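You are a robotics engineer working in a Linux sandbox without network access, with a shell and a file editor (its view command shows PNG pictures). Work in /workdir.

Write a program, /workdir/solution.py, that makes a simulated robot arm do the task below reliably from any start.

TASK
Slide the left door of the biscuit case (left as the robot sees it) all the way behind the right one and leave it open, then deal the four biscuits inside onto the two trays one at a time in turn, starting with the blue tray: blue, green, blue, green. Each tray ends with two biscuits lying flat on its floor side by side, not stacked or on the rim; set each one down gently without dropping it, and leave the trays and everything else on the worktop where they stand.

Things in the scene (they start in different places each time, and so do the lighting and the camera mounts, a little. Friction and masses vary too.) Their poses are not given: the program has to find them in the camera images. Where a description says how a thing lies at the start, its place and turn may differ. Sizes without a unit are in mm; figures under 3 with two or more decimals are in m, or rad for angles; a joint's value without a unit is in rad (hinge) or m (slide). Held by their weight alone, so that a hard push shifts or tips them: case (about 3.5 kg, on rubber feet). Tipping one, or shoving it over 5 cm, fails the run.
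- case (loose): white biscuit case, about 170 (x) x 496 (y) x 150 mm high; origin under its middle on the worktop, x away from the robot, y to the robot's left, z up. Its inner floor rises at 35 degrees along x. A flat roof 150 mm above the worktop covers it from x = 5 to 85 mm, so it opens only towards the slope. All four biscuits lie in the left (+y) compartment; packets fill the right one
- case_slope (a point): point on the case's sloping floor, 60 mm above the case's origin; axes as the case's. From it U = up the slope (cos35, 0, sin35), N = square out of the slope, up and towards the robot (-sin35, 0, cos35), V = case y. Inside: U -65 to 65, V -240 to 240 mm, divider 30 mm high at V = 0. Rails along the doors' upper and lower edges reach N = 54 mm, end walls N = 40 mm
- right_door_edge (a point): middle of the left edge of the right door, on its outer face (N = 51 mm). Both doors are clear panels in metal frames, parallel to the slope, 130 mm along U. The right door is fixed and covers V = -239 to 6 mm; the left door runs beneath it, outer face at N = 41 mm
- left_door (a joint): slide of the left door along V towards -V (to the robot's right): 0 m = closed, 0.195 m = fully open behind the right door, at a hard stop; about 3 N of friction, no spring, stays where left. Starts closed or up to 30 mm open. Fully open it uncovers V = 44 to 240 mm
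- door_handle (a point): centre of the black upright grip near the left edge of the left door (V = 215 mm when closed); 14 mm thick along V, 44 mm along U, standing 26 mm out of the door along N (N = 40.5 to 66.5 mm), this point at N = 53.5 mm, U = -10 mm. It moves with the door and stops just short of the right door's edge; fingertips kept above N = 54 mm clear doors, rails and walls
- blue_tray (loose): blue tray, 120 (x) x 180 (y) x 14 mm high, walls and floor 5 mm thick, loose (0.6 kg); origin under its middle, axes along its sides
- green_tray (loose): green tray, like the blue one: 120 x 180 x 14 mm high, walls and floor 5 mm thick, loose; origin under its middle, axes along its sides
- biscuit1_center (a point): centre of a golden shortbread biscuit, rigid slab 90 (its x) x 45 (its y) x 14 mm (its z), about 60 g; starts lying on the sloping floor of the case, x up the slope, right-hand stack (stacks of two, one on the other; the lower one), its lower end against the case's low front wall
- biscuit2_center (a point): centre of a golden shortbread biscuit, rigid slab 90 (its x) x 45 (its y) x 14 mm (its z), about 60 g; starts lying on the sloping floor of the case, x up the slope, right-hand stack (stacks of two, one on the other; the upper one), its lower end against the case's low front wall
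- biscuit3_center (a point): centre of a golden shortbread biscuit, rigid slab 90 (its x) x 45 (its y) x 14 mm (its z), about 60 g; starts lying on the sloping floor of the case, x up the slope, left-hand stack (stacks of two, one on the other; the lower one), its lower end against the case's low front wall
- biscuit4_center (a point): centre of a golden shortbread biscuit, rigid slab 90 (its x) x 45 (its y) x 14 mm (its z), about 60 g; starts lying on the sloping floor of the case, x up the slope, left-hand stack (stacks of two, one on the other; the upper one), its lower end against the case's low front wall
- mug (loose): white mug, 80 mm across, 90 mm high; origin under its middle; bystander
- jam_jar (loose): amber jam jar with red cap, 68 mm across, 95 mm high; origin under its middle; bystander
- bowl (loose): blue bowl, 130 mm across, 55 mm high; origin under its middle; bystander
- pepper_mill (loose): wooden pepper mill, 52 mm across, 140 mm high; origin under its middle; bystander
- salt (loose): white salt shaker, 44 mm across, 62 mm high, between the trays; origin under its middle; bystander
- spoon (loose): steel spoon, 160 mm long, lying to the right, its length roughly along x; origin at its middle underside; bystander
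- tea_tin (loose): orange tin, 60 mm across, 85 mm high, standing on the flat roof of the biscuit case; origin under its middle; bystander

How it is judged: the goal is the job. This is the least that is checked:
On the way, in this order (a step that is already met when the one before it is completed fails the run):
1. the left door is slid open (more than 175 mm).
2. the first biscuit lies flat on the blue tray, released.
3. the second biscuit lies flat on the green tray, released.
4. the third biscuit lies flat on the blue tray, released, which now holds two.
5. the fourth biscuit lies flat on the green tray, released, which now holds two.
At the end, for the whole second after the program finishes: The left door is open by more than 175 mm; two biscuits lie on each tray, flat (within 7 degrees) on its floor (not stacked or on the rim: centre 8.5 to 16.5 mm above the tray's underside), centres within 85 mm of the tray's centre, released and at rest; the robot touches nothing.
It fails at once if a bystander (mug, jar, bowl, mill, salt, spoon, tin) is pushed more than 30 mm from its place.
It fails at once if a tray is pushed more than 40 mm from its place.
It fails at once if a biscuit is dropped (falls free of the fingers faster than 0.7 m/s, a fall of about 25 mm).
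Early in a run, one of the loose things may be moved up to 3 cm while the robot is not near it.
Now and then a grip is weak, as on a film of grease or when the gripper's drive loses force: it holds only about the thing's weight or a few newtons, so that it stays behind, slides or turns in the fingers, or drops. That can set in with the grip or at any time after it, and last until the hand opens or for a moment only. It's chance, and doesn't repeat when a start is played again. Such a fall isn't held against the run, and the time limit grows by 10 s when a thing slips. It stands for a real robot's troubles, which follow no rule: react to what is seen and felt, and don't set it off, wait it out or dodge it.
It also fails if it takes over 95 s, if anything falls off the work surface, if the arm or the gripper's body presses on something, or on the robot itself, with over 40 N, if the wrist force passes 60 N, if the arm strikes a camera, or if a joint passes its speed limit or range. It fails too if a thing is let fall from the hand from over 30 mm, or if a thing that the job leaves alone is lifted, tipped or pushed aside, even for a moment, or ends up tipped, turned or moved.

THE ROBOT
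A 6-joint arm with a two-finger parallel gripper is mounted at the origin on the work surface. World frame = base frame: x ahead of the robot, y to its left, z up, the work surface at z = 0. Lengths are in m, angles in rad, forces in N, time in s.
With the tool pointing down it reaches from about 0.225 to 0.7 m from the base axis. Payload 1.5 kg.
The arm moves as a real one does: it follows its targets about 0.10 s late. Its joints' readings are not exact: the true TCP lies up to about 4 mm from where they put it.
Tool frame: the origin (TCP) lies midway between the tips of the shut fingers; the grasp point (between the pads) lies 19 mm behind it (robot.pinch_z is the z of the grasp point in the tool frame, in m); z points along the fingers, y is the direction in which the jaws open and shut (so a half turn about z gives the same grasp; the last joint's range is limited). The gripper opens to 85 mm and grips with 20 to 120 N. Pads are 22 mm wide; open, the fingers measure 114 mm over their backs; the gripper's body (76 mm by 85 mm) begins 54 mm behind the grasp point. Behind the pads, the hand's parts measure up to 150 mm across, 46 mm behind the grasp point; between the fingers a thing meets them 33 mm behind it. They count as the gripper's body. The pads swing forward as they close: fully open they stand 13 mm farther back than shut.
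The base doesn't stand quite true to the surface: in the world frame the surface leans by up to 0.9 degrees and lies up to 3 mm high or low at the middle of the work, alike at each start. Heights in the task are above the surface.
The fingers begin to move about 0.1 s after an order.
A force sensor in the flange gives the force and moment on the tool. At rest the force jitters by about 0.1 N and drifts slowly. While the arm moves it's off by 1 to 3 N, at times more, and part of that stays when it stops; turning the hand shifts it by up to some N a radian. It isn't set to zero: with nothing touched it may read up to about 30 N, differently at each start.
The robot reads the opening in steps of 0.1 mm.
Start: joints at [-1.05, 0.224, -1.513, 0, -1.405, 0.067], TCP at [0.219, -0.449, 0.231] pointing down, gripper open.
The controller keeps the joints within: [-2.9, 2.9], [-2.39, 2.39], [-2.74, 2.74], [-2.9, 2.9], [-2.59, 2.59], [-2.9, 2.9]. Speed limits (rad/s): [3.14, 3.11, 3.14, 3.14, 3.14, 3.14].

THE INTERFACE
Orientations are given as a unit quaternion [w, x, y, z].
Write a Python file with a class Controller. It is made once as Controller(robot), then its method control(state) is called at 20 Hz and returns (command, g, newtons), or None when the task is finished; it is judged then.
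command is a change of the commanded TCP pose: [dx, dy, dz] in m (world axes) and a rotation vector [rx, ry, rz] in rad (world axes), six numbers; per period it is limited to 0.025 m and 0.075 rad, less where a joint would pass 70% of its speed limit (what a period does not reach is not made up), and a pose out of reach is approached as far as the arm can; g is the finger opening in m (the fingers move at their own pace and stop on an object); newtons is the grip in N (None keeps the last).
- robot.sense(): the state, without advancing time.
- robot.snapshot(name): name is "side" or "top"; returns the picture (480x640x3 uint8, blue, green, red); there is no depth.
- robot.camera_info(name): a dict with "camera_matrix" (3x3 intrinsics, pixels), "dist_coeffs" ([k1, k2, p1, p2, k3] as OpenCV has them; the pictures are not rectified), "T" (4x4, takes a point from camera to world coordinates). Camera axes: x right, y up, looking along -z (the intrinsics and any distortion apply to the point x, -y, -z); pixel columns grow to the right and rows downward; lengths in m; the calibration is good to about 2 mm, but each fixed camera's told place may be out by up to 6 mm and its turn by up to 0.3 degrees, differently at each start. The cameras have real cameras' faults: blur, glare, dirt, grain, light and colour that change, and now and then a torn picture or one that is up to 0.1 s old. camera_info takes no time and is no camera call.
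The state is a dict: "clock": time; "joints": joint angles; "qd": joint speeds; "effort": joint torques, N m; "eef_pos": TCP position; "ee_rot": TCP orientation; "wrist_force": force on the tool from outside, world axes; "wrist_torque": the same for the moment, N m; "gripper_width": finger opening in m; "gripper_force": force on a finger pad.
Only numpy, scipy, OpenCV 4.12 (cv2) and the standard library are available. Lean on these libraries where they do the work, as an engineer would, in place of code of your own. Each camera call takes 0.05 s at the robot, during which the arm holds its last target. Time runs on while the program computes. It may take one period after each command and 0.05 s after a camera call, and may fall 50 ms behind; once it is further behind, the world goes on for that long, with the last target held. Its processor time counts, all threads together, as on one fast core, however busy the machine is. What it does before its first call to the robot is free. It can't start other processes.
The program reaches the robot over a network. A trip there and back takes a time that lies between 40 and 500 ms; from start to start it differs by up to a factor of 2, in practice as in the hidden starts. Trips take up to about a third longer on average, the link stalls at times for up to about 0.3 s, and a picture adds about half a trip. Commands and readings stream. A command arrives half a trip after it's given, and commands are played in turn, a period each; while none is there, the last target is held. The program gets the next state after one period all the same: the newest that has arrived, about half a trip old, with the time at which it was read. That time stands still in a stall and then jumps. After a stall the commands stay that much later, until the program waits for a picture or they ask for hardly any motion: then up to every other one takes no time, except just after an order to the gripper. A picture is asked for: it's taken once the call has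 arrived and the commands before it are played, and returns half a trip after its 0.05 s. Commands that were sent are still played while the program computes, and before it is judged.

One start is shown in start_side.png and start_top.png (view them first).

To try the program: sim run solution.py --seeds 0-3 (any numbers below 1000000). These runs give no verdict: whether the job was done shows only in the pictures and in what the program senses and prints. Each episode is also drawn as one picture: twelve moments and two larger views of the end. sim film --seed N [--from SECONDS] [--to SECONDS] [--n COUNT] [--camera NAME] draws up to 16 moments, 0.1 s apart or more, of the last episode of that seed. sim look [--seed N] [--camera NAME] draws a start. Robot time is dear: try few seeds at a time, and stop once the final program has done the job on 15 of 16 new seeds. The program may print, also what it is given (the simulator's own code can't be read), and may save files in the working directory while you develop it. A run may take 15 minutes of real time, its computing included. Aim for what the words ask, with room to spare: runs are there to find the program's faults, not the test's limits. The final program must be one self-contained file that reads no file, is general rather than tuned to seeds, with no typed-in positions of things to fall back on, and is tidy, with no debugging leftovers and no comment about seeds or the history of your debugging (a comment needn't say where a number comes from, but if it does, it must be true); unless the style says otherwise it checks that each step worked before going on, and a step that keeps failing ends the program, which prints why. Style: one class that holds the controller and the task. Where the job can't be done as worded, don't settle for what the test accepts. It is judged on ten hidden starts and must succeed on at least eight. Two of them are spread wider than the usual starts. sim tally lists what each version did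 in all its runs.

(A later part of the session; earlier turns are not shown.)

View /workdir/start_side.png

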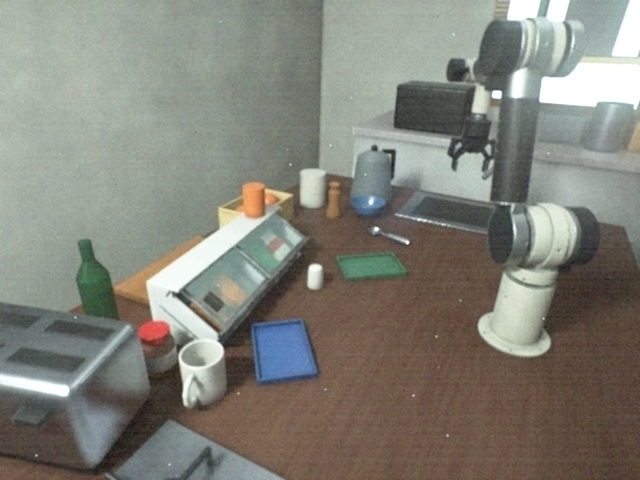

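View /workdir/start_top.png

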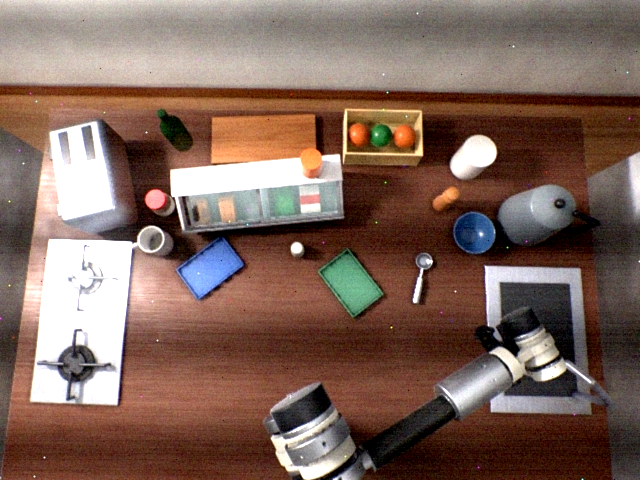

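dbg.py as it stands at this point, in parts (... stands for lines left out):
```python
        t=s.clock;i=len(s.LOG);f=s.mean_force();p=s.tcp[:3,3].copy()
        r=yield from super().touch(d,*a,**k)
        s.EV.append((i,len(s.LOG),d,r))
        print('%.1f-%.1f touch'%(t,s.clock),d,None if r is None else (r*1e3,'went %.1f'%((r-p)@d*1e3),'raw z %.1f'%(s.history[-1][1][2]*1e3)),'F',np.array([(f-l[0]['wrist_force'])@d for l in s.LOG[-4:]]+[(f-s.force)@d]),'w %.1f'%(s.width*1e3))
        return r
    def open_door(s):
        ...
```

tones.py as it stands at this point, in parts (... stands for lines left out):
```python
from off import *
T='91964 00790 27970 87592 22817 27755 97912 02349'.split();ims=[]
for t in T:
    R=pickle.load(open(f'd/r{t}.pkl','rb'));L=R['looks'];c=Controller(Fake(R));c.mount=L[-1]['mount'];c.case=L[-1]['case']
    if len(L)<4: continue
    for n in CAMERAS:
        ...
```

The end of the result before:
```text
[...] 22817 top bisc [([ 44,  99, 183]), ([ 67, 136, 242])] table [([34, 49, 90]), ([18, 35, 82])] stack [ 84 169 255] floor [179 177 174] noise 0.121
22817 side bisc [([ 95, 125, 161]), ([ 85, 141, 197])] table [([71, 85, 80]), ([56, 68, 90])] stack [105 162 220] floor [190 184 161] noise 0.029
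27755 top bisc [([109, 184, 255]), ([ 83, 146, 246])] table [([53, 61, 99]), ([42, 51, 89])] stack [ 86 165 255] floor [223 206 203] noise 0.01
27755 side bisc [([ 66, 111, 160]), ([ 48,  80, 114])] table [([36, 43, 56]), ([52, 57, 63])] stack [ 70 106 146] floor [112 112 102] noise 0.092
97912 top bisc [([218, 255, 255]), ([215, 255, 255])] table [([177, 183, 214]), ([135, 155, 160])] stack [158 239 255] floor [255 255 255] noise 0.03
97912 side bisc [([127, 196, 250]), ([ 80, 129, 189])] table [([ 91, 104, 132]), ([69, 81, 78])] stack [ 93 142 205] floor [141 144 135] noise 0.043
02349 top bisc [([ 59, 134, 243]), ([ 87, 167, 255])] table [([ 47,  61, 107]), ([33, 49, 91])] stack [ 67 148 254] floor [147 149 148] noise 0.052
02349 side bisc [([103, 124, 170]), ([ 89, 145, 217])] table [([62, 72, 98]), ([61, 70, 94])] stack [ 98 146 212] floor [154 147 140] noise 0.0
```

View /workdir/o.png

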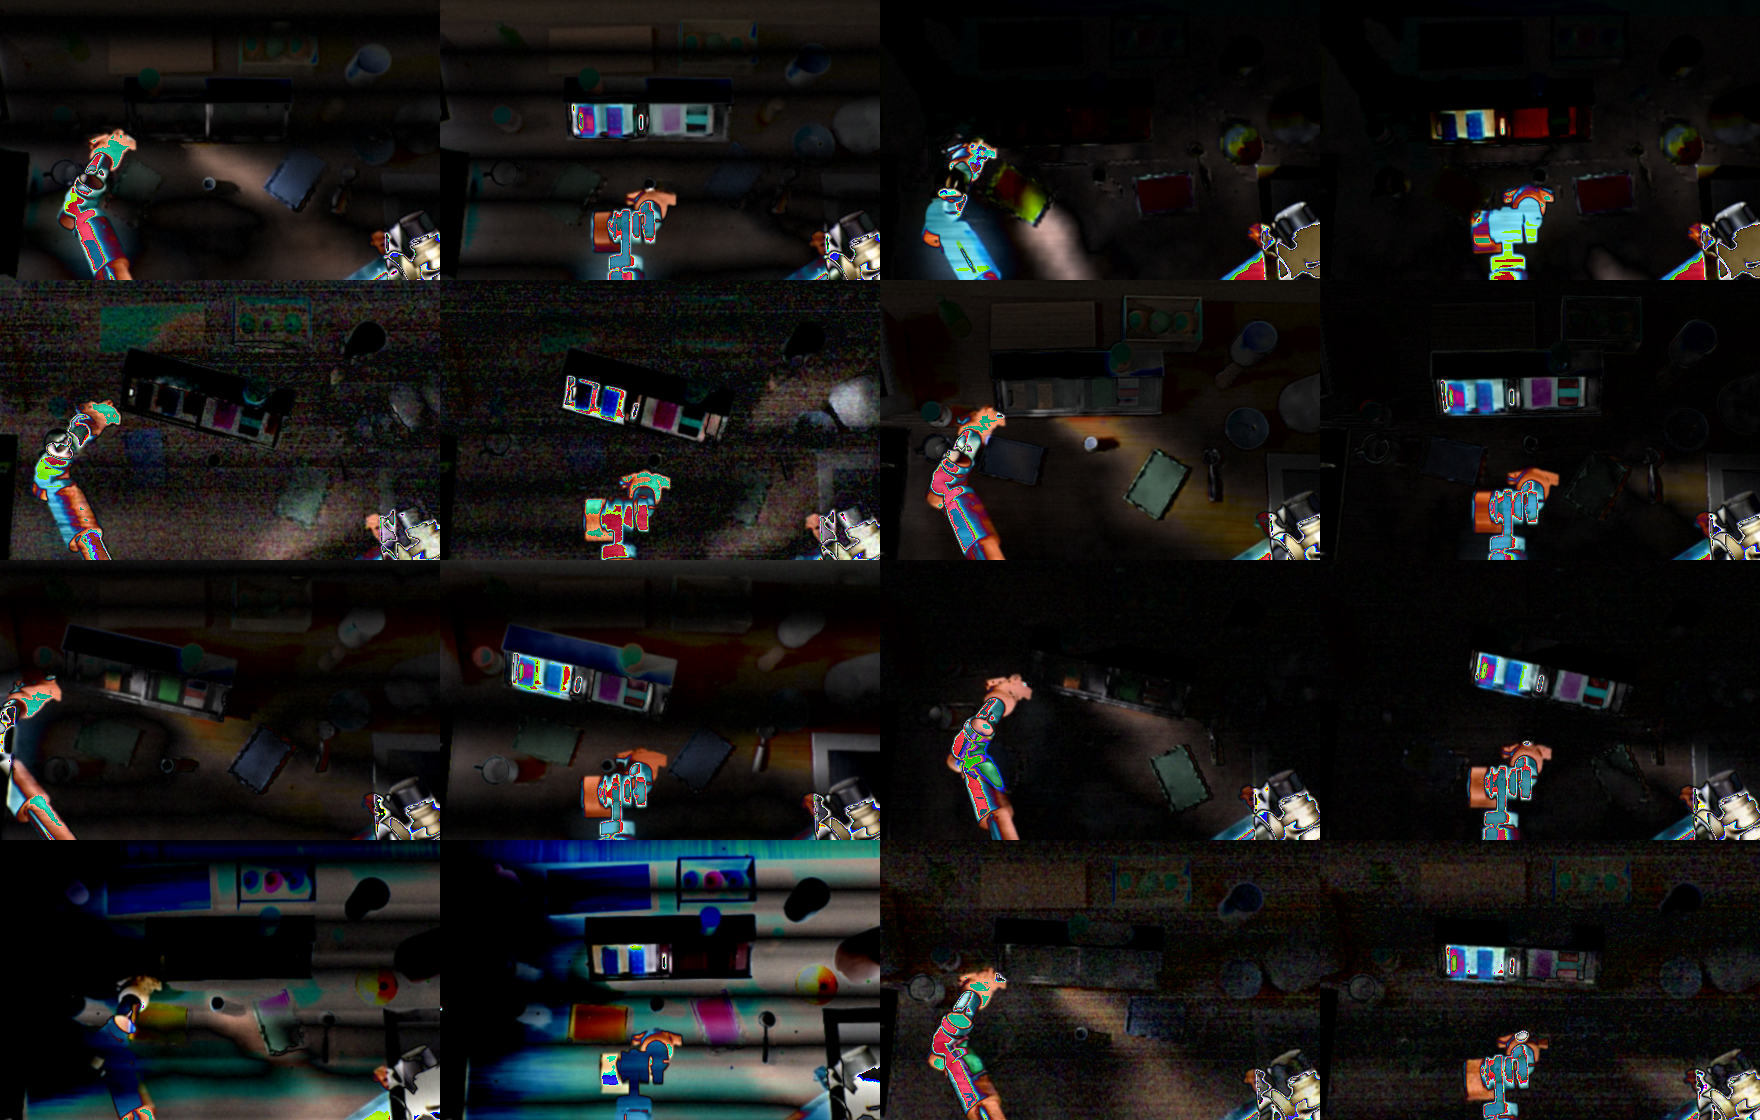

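```bash
cd /workdir; cp solution.py v1.py; python3 - <<'E'
s=open('v1.py').read()
geo=s[s.index("    # ------------------------------------------------------------------ geometry"):s.index("    def find_along_case")]
def rep(a,b):
    global geo
    assert a in geo,a
    geo=geo.replace(a,b)
rep('''        sizes = {"blue": TRAY, "green": TRAY, "handle": HANDLE, "biscuit": BISCUIT,
                 "stack": BISCUIT * [1, 1, 2]}
''','''        sizes = {"blue": TRAY, "green": TRAY, "biscuit": BISCUIT, "stack": BISCUIT * [1, 1, 2]}
''')
rep('''            elif kind == "handle":
                image = -0.5 * np.log(b + g + r)
''','')
rep('''    def slope(self, case=None):''','''    @staticmethod
    def box_points(size, counts=(2, 2, 2)):
        """A lattice through a centred box; by default its corners."""
        lines = (np.linspace(-side / 2, side / 2, count) for side, count in zip(size, counts))
        return np.array(list(itertools.product(*lines)))

    def slope(self, case=None):''')
rep('''    def hand(self, frame, place):
        """The tool pose at `place` in `frame`, pointing down its z with the jaws along its y."""
        return frame @ self.pose(place, np.pi * X)
''','''    def hand(self, frame, place):
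        """The tool pose at `place` in `frame`, pointing down its z with the jaws along its y."""
        return frame @ self.pose(place, np.pi * X)

    def outward(self, pose):
        """The pose or its half turn about z, whichever has x pointing away from the robot."""
        return pose if pose[:2, 0] @ pose[:2, 3] > 0 else pose @ self.pose(turn=np.pi * Z)

    def solids(self, without):
        """Everything near the work but one biscuit, as boxes (to their frames, half sizes)."""
        boxes = [(self.pose(-0.5 * Z), (3, 3, 1)), (self.salt, SALT)]
        boxes += [(pose, BISCUIT) for index, pose in enumerate(self.biscuits) if index != without]
        parts = [(self.case, CASE_PARTS), (self.slope(), SLOPE_PARTS)]
        for frame, bounds in parts + [(tray, TRAY_PARTS) for tray in self.trays.values()]:
            boxes += [(frame @ self.pose(part.mean(axis=1)), np.ptp(part, axis=1)) for part in bounds]
        poses, sizes = zip(*boxes)
        return np.linalg.inv(poses), np.array(sizes) / 2

    @staticmethod
    def clearance(points, solids):
        """The least distance of the points from the solids, negative inside them."""
        frames, halves = solids
        local = points @ frames[:, :3, :3].transpose(0, 2, 1) + frames[:, None, :3, 3]
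        return (abs(local) - halves[:, None]).max(axis=2).min()

    @staticmethod
    def tip_setback(opening):
        """How far behind the TCP the fingertips stand, as they swing on their links."""
        return FINGER_LINK - np.sqrt(FINGER_LINK ** 2 - (opening / 2 - 0.005) ** 2)

    def hand_points(self, opening):
        """Points on the hand's outside in the tool frame, with a little margin sideways."""
        outline = [(PAD_HALF_WIDTH + 0.002, opening / 2 + out, -self.tip_setback(opening) - back)
                   for out, back in FINGER_OUTLINE] + BODY_OUTLINE
        return np.array([(share * x, side * y, z) for x, y, z in outline
                         for share in np.linspace(-1, 1, 5) for side in (-1, 1)])
''')
rep('''        flat = (0.02, 0.02, 0, 0, 0, 0.1)
        things = [("case", case, flat)] + [(colour, pose, flat) for colour, (_, pose) in found.items()]
''','''        things = [("case", case, FLAT)] + [(colour, pose, FLAT) for colour, (_, pose) in found.items()]
''')
rep('''        self.trays = dict(zip(found, trays))
''','''        self.trays = dict(zip(found, trays))
        between = self.pose((trays[0][:3, 3] + trays[1][:3, 3]) / 2 * [1, 1, 0] + SALT[2] * Z)
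        view, grid = self.plan_view(self.pictures["top"].min(axis=2), "top", between, (0.16, 0.12), 0.003)
        _, salt = self.best_rectangle(view, grid, 0.8 * SALT, [0])
        self.salt = between @ salt @ self.pose(-SALT[2] / 2 * Z)
''')
rep("(0.02, 0.02, 0, 0, 0, 0.1))])","FLAT)])")
rep("borderType=cv2.BORDER_CONSTANT","borderType=cv2.BORDER_REPLICATE")
head='''"""Slide the biscuit case open and deal its four biscuits onto the blue and green trays.

The case and the trays are found by fitting their outlines to both cameras. Three touches on
the door's handle then tie the cameras to the arm. After every carry the biscuit is looked
for, and it is picked up again from wherever it lies until it is flat on its tray.
"""
import itertools
from collections import deque, namedtuple

import cv2
import numpy as np
from scipy.ndimage import map_coordinates
from scipy.optimize import least_squares, minimize
from scipy.spatial.transform import Rotation

PERIOD = 0.05
X, Y, Z = np.eye(3)
CAMERAS = ("top", "side")
DEAL_ORDER = ("blue", "green", "blue", "green")
FLAT = (0.02, 0.02, 0, 0, 0, 0.1)       # freedom of a thing that can shift and turn on its base

# The worktop's lean (a rotation vector) and its height at the robot's base, measured by touch.
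WORKTOP_LEAN, WORKTOP_HEIGHT = (0.0065, 0.001, 0.0), 0.0025

# The arm, fitted to its joint and TCP readings: each joint's offset from the last, and its axis.
LINKS = (((0, 0, 0), Z), ((0, 0.0126, 0.2616), Y), ((0, 0, 0.3574), -Y),
         ((0, 0, 0.4254), Z), ((0, 0, 0), -Y), ((0, -0.0459, 0), Z))
WRIST_TO_TCP = 0.3084
SENSOR_TO_TCP = 0.17
JOINT_SPEED = 1.7
LOOKOUT = (0.33, -0.04, 0.20)           # here the hand hides neither the trays nor the case

# The hand. A finger's outline is (out from its pad, back from its tip); the body's is (x, y, z).
PAD_HALF_WIDTH = 0.011
FINGER_THICKNESS = 0.0133
FINGER_LINK = 0.057
FINGER_OUTLINE = [(0, 0), (0.005, 0), (0.009, 0), (0.008, 0.006), (0.016, 0.006), (0.016, 0.016),
                  (0.016, 0.027), (0.016, 0.037), (0.025, 0.044), (0.034, 0.051)]
BODY_OUTLINE = [(0.020, 0.070, -0.100)] + [(0.040, y, z) for y in (0, 0.044)
                                           for z in (-0.073, -0.100, -0.125, -0.150)]
GRIP_FORCE = 25.0
RELEASE_OPENING = 0.054
TIP_HEIGHT = 0.0005                     # of the TCP above the underside of a held biscuit

# The things.
SLOPE_ANGLE = np.radians(35)
BISCUIT = np.array([0.090, 0.045, 0.014])
STACK_U = -0.020
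SALT = np.array([0.044, 0.044, 0.062])
TRAY = np.array([0.120, 0.180, 0.014])
TRAY_WALL = 0.005
TRAY_INSIDE = TRAY[:2] / 2 - TRAY_WALL
HANDLE = np.array([0.044, 0.014, 0.026])
HANDLE_OPEN = np.array([-0.010, 0.020, 0.0535])     # its centre (U, V, N), door at the stop
HANDLE_SHUT_V = 0.215
# Solid parts as ranges along each axis: of a tray about its centre, of the case (base, back,
# roof), and on its slope (floor, front wall, upper rail, end wall, both doors, handle).
TRAY_PARTS = np.array([[(-60, 60), (-90, 90), (-30, -2)],
                       [(-60, -55), (-90, 90), (-30, 7)], [(55, 60), (-90, 90), (-30, 7)],
                       [(-60, 60), (-90, -85), (-30, 7)], [(-60, 60), (85, 90), (-30, 7)]]) / 1000
CASE_PARTS = np.array([[(-55, 85), (-248, 248), (0, 20)], [(55, 85), (-248, 248), (0, 150)],
                       [(5, 85), (-248, 248), (140, 150)]]) / 1000
SLOPE_PARTS = np.array([[(-70, 70), (-248, 248), (-60, 0)], [(-71, -65), (-248, 248), (0, 54)],
                        [(65, 80), (-248, 248), (0, 54)], [(-70, 70), (240, 248), (0, 40)],
                        [(-70, 70), (-248, 44), (0, 41)], [(-70, 70), (-248, 6), (0, 51)],
                        [(-32, 12), (13, 27), (0, 66.5)]]) / 1000

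Reading = namedtuple("Reading", "clock place force side_force width")


class Controller:
    """The task is a generator that sets the next command and yields once per period.

    Poses are 4x4 matrices in a frame that lies in the worktop.
    """

    def __init__(self, robot):
        self.robot = robot
        self.to_worktop = np.linalg.inv(self.pose(WORKTOP_HEIGHT * Z, WORKTOP_LEAN))
        self.lens, self.mount, self.rectify = {}, {}, {}
        for name in CAMERAS:
            info = robot.camera_info(name)
            self.lens[name] = np.array(info["camera_matrix"])
            self.mount[name] = self.to_worktop @ np.array(info["T"])
            self.rectify[name] = cv2.initUndistortRectifyMap(
                self.lens[name], np.array(info["dist_coeffs"]), None, self.lens[name],
                (640, 480), cv2.CV_32FC1)
        self.pictures, self.features, self.biscuit_colour = {}, {}, {}
        self.case, self.salt, self.trays, self.biscuits = None, None, {}, []
        self.arm_error = np.zeros(3)      # the arm's reading less the cameras', found by touch
        self.history = deque(maxlen=4)
        self.last_held = None             # where the hand was when it last held a biscuit
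        self.read(robot.sense())
        self.free_force = self.now.force
        self.target = self.tcp.copy()
        self.step = np.zeros((2, 3))
        self.opening = self.now.width
        self.task = self.run()

    def control(self, state):
        self.read(state)
        self.step = np.zeros((2, 3))
        try:
            next(self.task)
        except StopIteration:
            return None
        except RuntimeError as why:
            print(f"Stopped at {self.now.clock:.1f} s: {why}")
            return None
        return (self.step @ self.to_worktop[:3, :3]).ravel(), self.opening, GRIP_FORCE

    def read(self, state):
        turn = Rotation.from_quat(state["ee_rot"], scalar_first=True)
        self.tcp = self.to_worktop @ self.pose(state["eef_pos"], turn.as_rotvec())
        self.tcp[:3, 3] -= self.arm_error
        self.joints = np.array(state["joints"])
        force, torque = [state["wrist_force"], state["wrist_torque"]] @ self.to_worktop[:3, :3].T
        # Sideways loads on the fingertips show far more cleanly in the moment than in the force.
        side_force = np.cross(torque, self.tcp[:3, 2]) / SENSOR_TO_TCP
        self.now = Reading(state["clock"], np.array(state["eef_pos"]), force, side_force,
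                           state["gripper_width"])
        if not self.history or self.now.clock > self.history[-1].clock:
            self.history.append(self.now)
        if self.holding():
            self.last_held = self.tcp[:3, 3].copy()

    def holding(self):
        return abs(self.now.width - BISCUIT[1]) < 0.004

'''
tail='''    def find_stacks(self):
        """Find the four biscuits, upper ones first, and learn their colour."""
        places = np.arange(0.066, 0.218, 0.002)
        poses = [self.slope() @ self.pose((STACK_U, v, BISCUIT[2])) for v in places]
        scores = np.array([self.contrast("stack", pose).mean() for pose in poses])
        pairs = np.where(places - places[:, None] > BISCUIT[1], scores + scores[:, None], -np.inf)
        pair = list(np.unravel_index(pairs.argmax(), pairs.shape))
        if scores[pair].min() < 0.15:
            return False
        stacks = self.refine([("stack", poses[i], (0, 0.005, 0, 0, 0, 0.02)) for i in pair], (2.5, 2))
        self.biscuits = [stack @ self.pose(level * BISCUIT[2] * Z)
                         for level in (0.5, -0.5) for stack in stacks]
        for name in CAMERAS:
            covered = self.silhouettes(name, self.biscuits[:2])
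            self.biscuit_colour[name] = np.median(self.pictures[name][covered], axis=0)
        return True

    def silhouette(self, name, pose):
        """A biscuit's silhouette in a picture: a window and a mask within it."""
        corners = self.project(name, self.apply(pose, self.box_points(BISCUIT))).clip(0, (639, 479))
        (left, top), (right, bottom) = corners.min(axis=0).astype(int), corners.max(axis=0).astype(int) + 1
        mask = np.zeros((bottom - top, right - left), np.uint8)
        hull = cv2.convexHull(np.rint((corners - (left, top)) * 16).astype(np.int32))
        cv2.fillConvexPoly(mask, hull, 1, shift=4)
        return np.s_[top:bottom, left:right], mask.astype(bool)

    def silhouettes(self, name, poses):
        covered = np.zeros((480, 640), bool)
        for pose in poses:
            window, mask = self.silhouette(name, pose)
            covered[window] |= mask
        return covered

    def biscuit_evidence(self, index, before):
        """For each camera, from -1 to 1, whether a pixel shows this biscuit, going by what changed."""
        maps = {}
        for name in CAMERAS:
            then, now, golden = (np.log(colours + 25) for colours in
                                 (before[name], self.pictures[name], self.biscuit_colour[name]))
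            change = now - then
            change -= np.median(change[:, ::6], axis=1, keepdims=True)      # exposure and flicker
            expected = golden - then
            power = np.einsum("ijk,ijk->ij", expected, expected)
            share = np.einsum("ijk,ijk->ij", change, expected) / (power + 0.01)
            maps[name] = np.clip(3 * share - 1, -0.7, 1) * power / (power + 0.05)
            old = self.silhouettes(name, [self.biscuits[index]])
            maps[name][old] = np.clip(1.5 - np.linalg.norm(change[old], axis=1) / 0.15, -1, 1)
            maps[name][self.silhouettes(name, self.biscuits[:index] + self.biscuits[index + 1:])] = 0
        return maps

    def evidence_at(self, evidence, pose):
        """The evidence at all pixels that a biscuit at this pose covers."""
        views = {name: self.silhouette(name, pose) for name in CAMERAS}
        return np.concatenate([evidence[name][window][mask] for name, (window, mask) in views.items()])

    def search_biscuit(self, evidence, solids, guess):
        """The resting pose near where it was last held that best explains the evidence."""
        body = self.box_points(BISCUIT, (16, 8, 2))
        starts = [guess]
        for base, heights in ((np.eye(4), (0.007, 0.012, 0.02, 0.04, 0.07, 0.09)),
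                              (self.slope(), (0.007, 0.021, 0.035, 0.05))):
            x, y, _ = self.apply(np.linalg.inv(base), self.last_held)
            for height in heights:
                frame = base @ self.pose((x, y, height))
                views = [self.plan_view(evidence[name], name, frame, (0.21, 0.21), 0.003) for name in CAMERAS]
                view = np.maximum(views[0][0] + views[1][0], 0)
                _, place = self.best_rectangle(view, views[0][1], BISCUIT, np.radians(np.arange(0, 180, 10)))
                starts.append(frame @ place)

        def moved(start, change):
            return start @ self.pose(0.004 * change[:3], 0.12 * change[3:])

        def cost(change, start):
            pose = moved(start, change)
            gap = self.clearance(self.apply(pose, body), solids)
            return -self.evidence_at(evidence, pose).sum() + 15000 * abs(gap) + 4000 * pose[2, 3]

        simplex = np.vstack([np.zeros(6), np.eye(6)])
        fits = []
        for start in sorted(starts, key=lambda start: cost(simplex[0], start))[:3]:
            for _ in range(2):
                fit = minimize(cost, simplex[0], args=(start,), method="Nelder-Mead",
                               options={"initial_simplex": simplex, "maxfev": 130})
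                start = moved(start, fit.x)
            fits.append((fit.fun, start))
        return min(fits, key=lambda fit: fit[0])[1]

    def level(self, pose, solids):
        """The biscuit laid exactly flat on the floor that it is about flat on, if there is one."""
        body = self.box_points(BISCUIT, (16, 8, 2))
        floors = [(np.eye(4), 0), (np.eye(4), TRAY_WALL), (self.slope(), 0), (self.slope(), BISCUIT[2])]
        for base, height in floors:
            local = np.linalg.inv(base) @ pose
            if local[2, 2] > np.cos(0.2) and abs(local[2, 3] - height - BISCUIT[2] / 2) < 0.006:
                flat = base @ self.pose((*local[:2, 3], height + BISCUIT[2] / 2),
                                        np.arctan2(local[1, 0], local[0, 0]) * Z)
                flat, = self.refine([("biscuit", flat, (0.003, 0.003, 0, 0, 0, 0.05))], (3, 2))
                if self.clearance(self.apply(flat, body), solids) > -0.0015:
                    return flat
        return None

    def find_biscuit(self, index, before, guess):
        """Where a biscuit lies after it was handled, or None if it cannot be seen."""
        def agreement(pose):
            values = self.evidence_at(evidence, pose)
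            return values.sum() / (abs(values).sum() + 10)

        evidence, solids = self.biscuit_evidence(index, before), self.solids(index)
        for flat in (self.level(guess, solids), guess):
            if flat is not None and agreement(flat) > 0.75:
                return flat
        pose = self.search_biscuit(evidence, solids, guess)
        if agreement(pose) < 0.3:
            return None
        flat = self.level(pose, solids)
        return pose if flat is None else flat

    # -------------------------------------------------------------------- motion

    def solve_joints(self, joints, goal, rounds):
        """Newton steps from `joints` towards the joints that give the tool this pose."""
        for _ in range(rounds):
            frame, origins, axes = self.to_worktop, [], []
            for angle, (offset, axis) in zip(joints, LINKS):
                frame = frame @ self.pose(offset, angle * axis)
                origins.append(frame[:3, 3])
                axes.append(frame[:3, :3] @ axis)
            tool = frame @ self.pose(WRIST_TO_TCP * Z, np.pi * Z)
            jacobian = np.c_[np.cross(axes, tool[:3, 3] - origins), axes].T
            error = np.r_[goal[:3, 3] + self.arm_error - tool[:3, 3], self.turn_between(tool, goal)]
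            joints = joints + np.linalg.lstsq(jacobian, error, rcond=0.002)[0]
        return joints

    def command(self, shift, turn=(0, 0, 0)):
        self.step = np.array([shift, turn])
        self.target = self.displaced(self.target, shift, turn)

    def displaced(self, pose, shift, turn=(0, 0, 0)):
        """The pose shifted, and turned about its own origin, along the worktop's axes."""
        result = self.pose(turn=turn) @ pose
        result[:3, 3] = pose[:3, 3] + shift
        return result

    def move(self, goal, speed=0.4):
        """Go straight to a pose with a smooth start and end, slowing where a joint would race."""
        shift, turn = goal[:3, 3] - self.target[:3, 3], self.turn_between(self.target, goal)
        length, angle = np.linalg.norm(shift), np.linalg.norm(turn)
        shares = np.linspace(0, 1, 3 + int(length / 0.04 + angle / 0.15))
        path = [self.solve_joints(self.joints, self.target, 3)]
        for share in shares[1:]:
            path.append(self.solve_joints(path[-1], self.displaced(self.target, share * shift, share * turn), 2))
        least = max(length / speed, angle / 1.2, 0.1) / (len(shares) - 1)
        times = np.r_[0, np.maximum(abs(np.diff(path, axis=0)).max(axis=1) / JOINT_SPEED, least).cumsum()]
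        ramp = np.clip(np.sqrt(length / 1.2 + angle / 5), 0.1, 0.35)
        count = int(np.ceil((max(times[-1], ramp) + ramp) / PERIOD))
        ticks = np.arange(count) + 0.5
        rates = np.sin(np.pi / 2 * np.minimum(np.minimum(ticks, count - ticks) * PERIOD / ramp, 1)) ** 1.5
        progress = np.interp(rates.cumsum() / rates.sum() * times[-1], times, shares)
        for share in np.diff(progress, prepend=0):
            if (self.free_force - self.now.force) @ shift > 35 * length:
                raise RuntimeError("the hand ran into something")
            self.command(share * shift, share * turn)
            yield

    def arrive(self, goal, speed=0.4):
        """Move to a pose and wait until the arm rests there, making up any shortfall."""
        for _ in range(3):
            yield from self.move(goal, speed)
            deadline = self.now.clock + 1.5
            while self.now.clock < deadline:
                yield
                resting = np.linalg.norm(self.now.place - self.history[-2].place) < 0.0003
                if resting and np.linalg.norm(self.tcp[:3, 3] - goal[:3, 3]) < 0.0015:
                    return
            self.target = self.tcp.copy()
        raise RuntimeError("the arm does not reach the pose it is sent to")

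    def set_fingers(self, opening):
        """Order an opening and wait until the fingers are there or have stopped on something."""
        self.opening, start = opening, self.now
        while abs(self.now.width - opening) > 0.001 and self.now.clock - start.clock < 1.5:
            yield
            if abs(self.now.width - start.width) > 0.002 and abs(self.now.width - self.history[-3].width) < 0.0005:
                break

    def touch(self, direction, travel, threshold, pace, lead):
        """Creep on until the force rises and return where that was, or None after `travel`.

        The target never leads the reading by more than `lead`, which bounds the force
        whatever the link's delay.
        """
        sense = "side_force" if abs(direction @ self.tcp[:3, 2]) < 0.5 else "force"
        rest = np.mean([getattr(reading, sense) for reading in self.history], axis=0)
        end = self.target[:3, 3] + travel * direction
        deadline = self.now.clock + 2 + 2 * travel / pace * PERIOD
        while (end - self.tcp[:3, 3]) @ direction > 0.0006 and self.now.clock < deadline:
            ahead = (self.target[:3, 3] - self.tcp[:3, 3]) @ direction
            if (rest - getattr(self.now, sense)) @ direction > threshold:
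                contact = self.tcp[:3, 3].copy()
                self.command(-(ahead + 0.0002) * direction)
                yield
                return contact
            left = (end - self.target[:3, 3]) @ direction
            self.command(np.clip(min(lead - ahead, left), 0, pace) * direction)
            yield
        return None

    # ---------------------------------------------------------------------- task

    def in_case(self, u, v, n):
        return self.hand(self.slope(), (u, v, n))

    def feel_handle(self, axis, expected, **creep):
        """Touch along -axis of the slope. The TCP is then at `expected`, which corrects the arm."""
        slope = self.slope()
        contact = yield from self.touch(-slope[:3, axis], 0.024, **creep)
        if contact is None:
            return False
        error = (self.apply(np.linalg.inv(slope), contact)[axis] - expected) * slope[:3, axis]
        self.arm_error = self.arm_error + error
        self.target[:3, 3] -= error
        self.tcp[:3, 3] -= error
        return True

    def push_door(self):
        """Push the handle to the door's stop with the shut fingers, and feel that it is there."""
        u, v, n = HANDLE_OPEN
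        side_u, stop_v, top_n = HANDLE_OPEN + HANDLE / 2 + (PAD_HALF_WIDTH, FINGER_THICKNESS, 0)
        start_v, push_n = stop_v + HANDLE_SHUT_V - v + 0.013, n - 0.0015
        self.opening = 0.0
        yield from self.move(self.in_case(u, start_v, 0.13))
        self.look()
        self.follow_case()
        yield
        yield from self.move(self.in_case(u, start_v, 0.075), 0.15)
        yield from self.move(self.in_case(u, start_v, push_n), 0.08)
        yield from self.move(self.in_case(u, stop_v + 0.010, push_n), 0.12)
        if not (yield from self.feel_handle(1, stop_v, threshold=3.0, pace=0.0006, lead=0.003)):
            return False
        yield from self.move(self.in_case(u, stop_v + 0.004, top_n + 0.012))
        yield from self.arrive(self.in_case(u, v, top_n + 0.008))
        if not (yield from self.feel_handle(2, top_n, threshold=6.5, pace=0.0004, lead=0.0022)):
            return False
        yield from self.move(self.in_case(side_u + 0.009, v, top_n + 0.004))
        yield from self.arrive(self.in_case(side_u + 0.009, v, top_n - 0.008), 0.06)
        return (yield from self.feel_handle(0, side_u, threshold=2.5, pace=0.0005, lead=0.0027))

    def open_door(self):
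        for _ in range(2):
            opened = yield from self.push_door()
            yield from self.move(self.target @ self.pose((0.001, -0.001, -0.04)), 0.15)
            yield from self.stand_back()
            if opened:
                return
            self.arm_error = np.zeros(3)
            self.read(self.robot.sense())
            self.target = self.tcp.copy()
            self.follow_case()
        raise RuntimeError("the door's handle was not felt at the open stop")

    def stand_back(self):
        """Take the arm out of the cameras' way, look, and follow trays that have been moved."""
        yield from self.move(self.hand(self.pose(LOOKOUT, -0.3 * Y), (0, 0, 0)))
        self.look()
        for colour in self.trays:
            self.follow_tray(colour)
        yield

    def plan_grasp(self, index):
        """The tool pose and opening nearest to a square, central grasp that clear everything."""
        biscuit = self.biscuits[index]
        if biscuit[2, 2] < 0:
            biscuit = biscuit @ self.pose(turn=np.pi * X)
        if biscuit[2, 2] < 0.45:
            raise RuntimeError("a biscuit stands on its edge, where it cannot be gripped to lie flat")
        self.biscuits[index] = biscuit = self.outward(biscuit)
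        solids = self.solids(index)
        options = itertools.product((0, -0.012, 0.012, -0.024, 0.024), (0, -0.25, 0.25, -0.5, 0.5),
                                    (0, 0.002, 0.005), (0.060, 0.053))
        best = (-np.inf, None, None)
        for along, pitch, rise, opening in options:
            awkward = 0.03 * abs(along) + 0.003 * abs(pitch) + 0.3 * rise + 0.05 * (0.060 - opening)
            if 0.001 - awkward <= best[0]:
                continue
            height = TIP_HEIGHT + rise + PAD_HALF_WIDTH * abs(np.sin(pitch)) - BISCUIT[2] / 2
            grasp = self.hand(biscuit @ self.pose((along, 0, height), pitch * Y), (0, 0, 0))
            points = self.apply(grasp, np.vstack([self.hand_points(opening), self.hand_points(BISCUIT[1])]))
            merit = min(self.clearance(points, solids), 0.001) - awkward
            if merit > best[0]:
                best = (merit, grasp, opening)
        if best[0] < -0.007:
            raise RuntimeError("a biscuit lies where the fingers have no room to grip it")
        return best[1:]

    def pick(self, index, margin):
        """Lift a biscuit whose height is known to `margin`; return the tool's pose on it, or None."""
        grasp, self.opening = self.plan_grasp(index)
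        biscuit, down = self.biscuits[index], grasp[:3, 2]
        creep = BISCUIT[2] - self.tip_setback(self.opening) + margin
        yield from self.move(grasp @ self.pose(-0.085 * Z))
        yield from self.arrive(grasp @ self.pose(-creep * Z), 0.15)
        if (yield from self.touch(down, creep, threshold=5.5, pace=0.0005, lead=0.0025)) is not None:
            yield from self.move(self.target @ self.pose(-0.004 * Z))   # the pads swing forward
        yield from self.set_fingers(0.0)
        grip = np.linalg.inv(biscuit) @ self.target
        self.last_held = self.target[:3, 3].copy()
        if self.holding():
            x, _, z = self.apply(np.linalg.inv(self.case) @ biscuit, self.box_points(BISCUIT)).T
            under_rail = x.max() + 0.095
            if z.min() < 0.015 and under_rail > 0:
                yield from self.move(self.displaced(self.target, 0.011 * Z), 0.1)
                yield from self.move(self.displaced(self.target, -under_rail * self.case[:3, 0]), 0.1)
            yield from self.move(self.displaced(self.target, 0.02 * Z), 0.1)
        else:
            yield from self.set_fingers(RELEASE_OPENING)
        yield from self.move(self.target @ self.pose(-0.074 * Z), 0.15)
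        return grip if self.holding() else None

    def on_tray(self, index, colour):
        """A biscuit's corners in a tray's frame if it lies flat on that tray's floor, else None."""
        corners = self.apply(np.linalg.inv(self.trays[colour]) @ self.biscuits[index], self.box_points(BISCUIT))
        flat = corners[:, 2].max() < TRAY_WALL - TRAY[2] / 2 + BISCUIT[2] + 0.003
        return corners if flat and (abs(corners[:, :2]) < TRAY_INSIDE + 0.0015).all() else None

    @staticmethod
    def room_beside(corners):
        """The middle and the length of the longer free stretch of a tray beside a biscuit."""
        low, high = max((-TRAY_INSIDE[1], corners[:, 1].min()), (corners[:, 1].max(), TRAY_INSIDE[1]),
                        key=np.ptp)
        return (low + high) / 2, high - low

    def free_place(self, index, colour):
        """The pose for a biscuit on a tray: in one half, or amid the room that the first one leaves."""
        y = 0.42 * TRAY_INSIDE[1]
        if index >= 2:
            first = self.on_tray(index - 2, colour)
            if first is None:
                raise RuntimeError(f"the first biscuit no longer lies flat on the {colour} tray")
            y, _ = self.room_beside(first)
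        return self.outward(self.trays[colour] @ self.pose((0, y, TRAY_WALL + (BISCUIT[2] - TRAY[2]) / 2)))

    def set_down(self, goal):
        """Carry the held biscuit to a tool pose, and let go once it bears on something."""
        creep = BISCUIT[2] + 0.002
        yield from self.move(self.displaced(goal, 0.115 * Z))
        if not self.holding():
            return
        yield from self.arrive(self.displaced(goal, creep * Z), 0.25)
        if self.holding():
            yield from self.touch(-Z, creep + 0.005, threshold=5.5, pace=0.0005, lead=0.0026)
            yield from self.set_fingers(RELEASE_OPENING)
            yield from self.move(self.displaced(self.target, 0.018 * Z), 0.08)
        yield from self.move(self.displaced(goal, 0.115 * Z), 0.3)

    def deal(self, index, colour):
        """Bring one biscuit to its tray, picking it up again if it slips or lies badly."""
        for attempt in range(4):
            before, guess = dict(self.pictures), self.biscuits[index]
            grip = yield from self.pick(index, 0.008 if attempt else 0.003)
            if grip is not None:
                guess = self.free_place(index, colour)
                yield from self.set_down(guess @ grip)
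            for _ in range(3):
                yield from self.stand_back()
                found = self.find_biscuit(index, before, guess)
                yield
                if found is not None:
                    break
            else:
                raise RuntimeError(f"biscuit {index + 1} cannot be seen any more")
            self.biscuits[index] = found
            corners = self.on_tray(index, colour)
            if corners is not None and (index >= 2 or self.room_beside(corners)[1] > 0.083):
                return
            print(f"Biscuit {index + 1} is not in its place on the {colour} tray.")
        raise RuntimeError(f"biscuit {index + 1} could not be laid on the {colour} tray")

    def run(self):
        self.survey()
        yield
        yield from self.open_door()
        if not self.find_stacks():
            self.look(frames=3)
            if not self.find_stacks():
                raise RuntimeError("two stacks of biscuits cannot be made out in the case")
        for index, colour in enumerate(DEAL_ORDER):
            yield from self.deal(index, colour)
        print("The door is open and two biscuits lie on each tray.")
'''
open('solution.py','w').write(head+geo+tail)
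E
cat > dbg.py <<'E'

import pickle, os, time
np.set_printoptions(precision=1,suppress=True,linewidth=200)
Base=Controller
def P(T): return np.r_[T[:3,3]*1e3,np.degrees(np.arctan2(T[1,0],T[0,0]))]
def P6(T): return np.r_[T[:3,3]*1e3,Rotation.from_matrix(T[:3,:3]).as_euler('ZYX',degrees=True)]
class Controller(Base):
    def __init__(s,robot):
        s.LOG=[];s.LOOKS=[];s.EV=[]
        super().__init__(robot)
        s.tag='%05d'%int(abs(robot.camera_info('top')['T'][0][3])*1e6%1e5); print('tag',s.tag)
    def save(s): pickle.dump(dict(log=s.LOG,looks=s.LOOKS,ev=s.EV,info={n:s.robot.camera_info(n) for n in CAMERAS}),open('d/r%s.pkl'%s.tag,'wb'))
    def control(s,st):
        r=super().control(st)
        s.LOG.append((st,s.target.copy(),s.tcp.copy(),s.opening))
        if s.opening==0 and s.holding() and len(s.LOG)>150 and abs(s.now.width-s.history[-3].width)<.002:
            w=st['gripper_force']<15
            if w!=getattr(s,'w',0): print('  %.2f'%s.now.clock,'WEAK' if w else 'ok',round(st['gripper_force'],1),s.tcp[:3,3]*1e3); s.w=w
        else: s.w=False
        if r is None: s.save()
        return r
    def look(s,*a,**k):
        super().look(*a,**k)
        s.LOOKS.append(dict(t=s.now.clock,pic={n:p.round().astype('uint8') for n,p in s.pictures.items()},mount=dict(s.mount),case=s.case,trays=dict(s.trays)))
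    def survey(s):
        super().survey(); print('case',P(s.case),*[P(v) for v in s.trays.values()],'salt',P(s.salt)[:2])
    def follow(s,kind,old,c):
        n=super().follow(kind,old,c)
        if n is not old: print('%.1f'%s.now.clock,'MOVED',kind,P(n)-P(old))
        return n
    def find_stacks(s):
        r=super().find_stacks(); print('%.1f stacks'%s.now.clock,*[P(np.linalg.inv(s.slope())@x)[[1,3]] for x in s.biscuits[:2]],'UVN err',s.arm_error@s.slope()[:3,:3]*1e3,'z %.1f'%(s.arm_error[2]*1e3)); return r
    def touch(s,d,*a,**k):
        p=s.target[:3,3].copy()
        r=yield from super().touch(d,*a,**k)
        if d[2]==-1 or (s.biscuits and r is not None): print('  %.1f touch'%s.now.clock,None if r is None else 'z %.1f went %.1f'%(r[2]*1e3,(r-p)@d*1e3),'w %.1f'%(s.now.width*1e3))
        return r
    def plan_grasp(s,i):
        g,o=super().plan_grasp(i);q=P6(np.linalg.inv(s.biscuits[i])@g@s.pose(turn=np.pi*X))
        if abs(q[0])+abs(q[2]+6.5)+abs(q[4])>.1 or o!=.06: print('  GRASP',q,o)
        return g,o
    def search_biscuit(s,*a):
        r=super().search_biscuit(*a);print('  SEARCH',P6(r));return r
    def find_biscuit(s,i,before,guess):
        s.EV.append(dict(i=i,before={n:p.round().astype('uint8') for n,p in before.items()},look=len(s.LOOKS)-1,guess=guess,biscuits=list(s.biscuits),held=s.last_held,col=dict(s.biscuit_colour),salt=s.salt,trays=dict(s.trays)))
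        r=super().find_biscuit(i,before,guess)
        print('%.1f biscuit'%s.now.clock,i,None if r is None else P6(np.linalg.inv(guess)@r))
        return r
E
cat > t1.py <<'E'
from off import *
def P6(T): return np.r_[T[:3,3]*1e3,Rotation.from_matrix(T[:3,:3]).as_euler('ZYX',degrees=True)]
for D in Ds:
    c=Controller(Fake(D));c.survey();print(P(c.salt)[:2],P(c.trays['blue']),P(c.trays['green']))
for t in '91964 00790 27970 87592 22817 27755 97912 01282'.split():
    R=pickle.load(open(f'd/r{t}.pkl','rb'));L=R['looks'];c=Controller(Fake(R));c.mount=L[-1]['mount'];c.case=L[-1]['case'];c.trays=dict(L[-1]['trays']);c.salt=c.pose((0,0,-1))
    def setp(k): c.pictures={n:p.astype('f4') for n,p in L[k]['pic'].items()};c.features={}
    setp(1);true=c.case;o=[]
    for d in((.03,0,0),(0,.03,0),(-.02,-.02,.1),(0,0,0),(.006,.006,0)):
        c.case=true@c.pose((d[0],d[1],0),d[2]*Z);t0=time.process_time();c.follow_case();o.append((P(c.case)-P(true))[[0,1,3]])
    print(t,'case',*o,round(time.process_time()-t0,2));c.case=true
    setp(2);o=[]
    for k in c.trays:
      true=c.trays[k]
      for d in((.03,0,0),(-.02,-.02,.1),(.006,.004,0)):
        c.trays[k]=true@c.pose((d[0],d[1],0),d[2]*Z);t0=time.process_time();c.follow_tray(k);o.append((P(c.trays[k])-P(true))[[0,1,3]])
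      c.trays[k]=true
    print('   tray',*o,round(time.process_time()-t0,2))
    c.find_stacks()
    for i in range(len(L)-3):
        before=c.pictures;setp(3+i);col=DEAL_ORDER[i];g=c.outward(c.trays[col]@c.pose((0,.035*(1 if i<2 else -1),.005)))
        if t=='01282' and i==1: g=c.biscuits[1]
        c.last_held=g[:3,3];t0=time.process_time();r=c.find_biscuit(i,before,g);t0=time.process_time()-t0
        v=c.evidence_at(c.biscuit_evidence(i,before),r)
        c.biscuits[i]=r;print('   ',i,P6(np.linalg.inv(g)@r),c.on_tray(i,col) is not None,round(v.sum()/(abs(v).sum()+10),2),round(t0,2))
E
OMP_NUM_THREADS=1 python3 t1.py
```

```text
[373.15 -60.92] [ 334.19 -294.13    7.      2.05] [342.12 274.29   7.    19.68]
[428.73  34.87] [ 361.02 -248.29    7.    160.48] [372.45 324.04   7.    12.74]
[393.19  -3.18] [ 445.5  -236.47    7.    171.16] [354.87 284.1    7.    34.13]
[423.23  -9.39] [ 454.52 -275.01    7.     56.31] [399.93 232.23   7.    61.23]
[407.84 -23.4 ] [419.41 203.33   7.   149.18] [ 410.27 -196.12    7.    106.53]
[433.59 -52.85] [390.51 189.95   7.   148.51] [ 382.66 -253.65    7.      6.55]
[432.58 -40.68] [442.34 166.97   7.    99.88] [ 340.81 -314.32    7.     65.88]
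[480.78  -7.1 ] [428.08 237.01   7.   168.48] [ 367.48 -209.22    7.     59.17]
[351.27  81.91] [ 379.17 -197.9     7.     55.18] [421.37 277.72   7.   163.4 ]
[447.33  -6.65] [ 354.2  -272.4     7.    115.17] [404.46 277.11   7.    31.85]
91964 case [0.01 0.06 0.01] [0.01 0.07 0.  ] [-0.04  0.08  0.01] [0. 0. 0.] [-0.05  0.09 -0.02] 0.12
   tray [ 0.92 -0.61 -0.48] [ 0.93 -0.56 -0.4 ] [-0.03  7.21  0.  ] [-0.06 -0.01  0.52] [-0.18 -0.05  0.51] [-0.62  7.18  0.  ] 0.03
    0 [27.31  3.49  6.92 -5.07 -5.37  2.69] False 0.97 1.04
    1 [-0.41 -2.63  0.    0.01  0.    0.  ] True 0.93 0.08
    2 [29.74  8.77  6.28 -0.27 -5.91  0.25] False 0.96 1.05
    3 [-0.17 -3.32  0.    0.08  0.    0.  ] True 0.91 0.07
00790 case [ 0.27  0.28 -0.04] [ 0.11  0.48 -0.05] [0.22 0.34 0.02] [0. 0. 0.] [ 0.21  0.29 -0.02] 0.08
   tray [-0.02  0.49 -1.84] [-0.12 -0.02  0.11] [-0.02  0.49 -1.84] [ 0.57 -0.59 -0.2 ] [ 0.5  -0.63 -0.07] [5.51 4.65 0.  ] 0.03
    0 [ 1.   -1.69  0.    0.04  0.    0.  ] True 0.95 0.1
    1 [ 2.43 -0.46  0.   -0.35  0.    0.  ] True 0.96 0.05
    2 [ 2.4  -1.79  0.    0.73  0.    0.  ] True 0.97 0.06
    3 [1.99 0.67 0.   0.12 0.   0.  ] True 0.98 0.08
27970 case [ 0.02  0.41 -0.23] [-0.08  0.45 -0.23] [ 0.08  0.38 -0.25] [0. 0. 0.] [-0.1   0.43 -0.24] 0.11
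   tray [-0.02 -0.86 -0.19] [-0.09 -0.91 -0.14] [-5.   5.2  0. ] [-1.79  1.4   0.34] [-1.64  1.32  0.42] [-1.12  7.12  0.  ] 0.03
    0 [-2.06 -1.61  0.   -0.33  0.    0.  ] True 0.93 0.06
    1 [ 2.31  4.21  0.   -0.08  0.    0.  ] True 0.75 0.07
    2 [-2.22 -2.5   0.    0.21  0.    0.  ] True 0.93 0.07
    3 [   1.96    5.46    0.   -179.82    0.      0.  ] True 0.72 1.07
87592 case [ 0.06  0.25 -0.03] [ 0.11  0.23 -0.  ] [ 0.03  0.25 -0.03] [0. 0. 0.] [ 0.04  0.25 -0.02] 0.11
   tray [-0.04 -0.27  0.28] [ 0.05 -0.7   0.66] [-6.68 -2.72  0.  ] [ 1.    1.72 -0.37] [ 0.44  1.46 -0.21] [-0.37  7.2   0.  ] 0.04
    0 [ 1.21 -2.84  0.    0.85  0.    0.  ] True 0.95 0.08
    1 [23.59 -2.95  8.   -3.33 -5.77  6.19] False 0.92 1.1
    2 [ 1.03 -2.03  0.    0.42  0.    0.  ] True 0.96 0.07
    3 [28.5   1.35  6.46 -3.41 -6.83 -1.86] False 0.9 1.11
22817 case [-0.05  0.15 -0.13] [ 0.02  0.08 -0.14] [-0.03  0.06 -0.16] [0. 0. 0.] [-0.07  0.06 -0.14] 0.1
   tray [0.39 0.84 0.72] [0.29 0.85 0.98] [0.17 7.21 0.  ] [ 1.72 -1.86 -0.5 ] [ 1.42 -1.51 -0.41] [ 1.72 -1.86 -0.5 ] 0.03
    0 [29.76  2.93  9.05 -6.29 -5.2   7.06] False 0.93 1.01
    1 [ 4.02 -1.46  0.    0.46  0.    0.  ] True 0.84 0.09
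    2 [33.25  8.48  7.26 -6.47 -6.1  -1.37] False 0.96 0.98
    3 [  2.61  -0.66   0.   178.44   0.     0.  ] True 0.67 1.05
27755 case [ 0.03 -0.05 -0.03] [ 0.07 -0.03 -0.05] [ 0.08 -0.02 -0.06] [0. 0. 0.] [-0.01  0.   -0.06] 0.11
   tray [-0.18 -0.14 -0.07] [ 0.23 -0.51 -0.14] [-7.16 -0.86  0.  ] [-0.47 -0.5   0.42] [-0.84 -0.11  0.92] [-6.21  3.66  0.  ] 0.02
    0 [ 0.18 -3.12  0.   -0.24  0.    0.  ] True 0.92 0.07
    1 [ 1.53  0.64  0.   -0.11  0.    0.  ] True 0.82 0.07
    2 [ 2.   -2.84  0.    0.14  0.    0.  ] True 0.96 0.08
    3 [1.69 0.94 0.   0.17 0.   0.  ] True 0.8 0.07
97912 case [-0.05 -0.03 -0.01] [-0.09 -0.03  0.  ] [-0.12  0.02 -0.05] [0. 0. 0.] [-0.13 -0.01 -0.02] 0.12
   tray [-0.3  -0.03 -0.36] [-0.23 -0.34  0.03] [-0.3  -0.03 -0.36] [ 0.11 -2.91  0.46] [ 0.37 -2.99  0.52] [ 0.11 -2.91  0.46] 0.04
    0 [   3.77   -5.93    0.   -179.29    0.      0.  ] True 0.73 1.06
    1 [ 2.81  0.33  0.   -0.03  0.    0.  ] True 0.89 0.08
    2 [ 0.9  -3.01  0.   -0.48  0.    0.  ] True 0.93 0.08
    3 [ 2.4   1.39  0.   -0.05  0.    0.  ] True 0.96 0.06
01282 case [ 0.19 -0.08  0.01] [ 0.21 -0.1  -0.  ] [ 0.2  -0.08 -0.02] [0. 0. 0.] [ 0.1  -0.07 -0.01] 0.1
   tray [3.06 0.98 2.37] [2.83 0.94 1.13] [-6.15  3.77  0.  ] [-0.65  0.18 -0.01] [-0.52 -0.2   0.01] [2.95 6.58 0.  ] 0.03
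    0 [ 1.62  1.5   0.   -0.13  0.    0.  ] True 0.97 0.08
    1 [ 1.24 -1.62 -0.   -0.62  0.    0.  ] False 0.87 0.07
```

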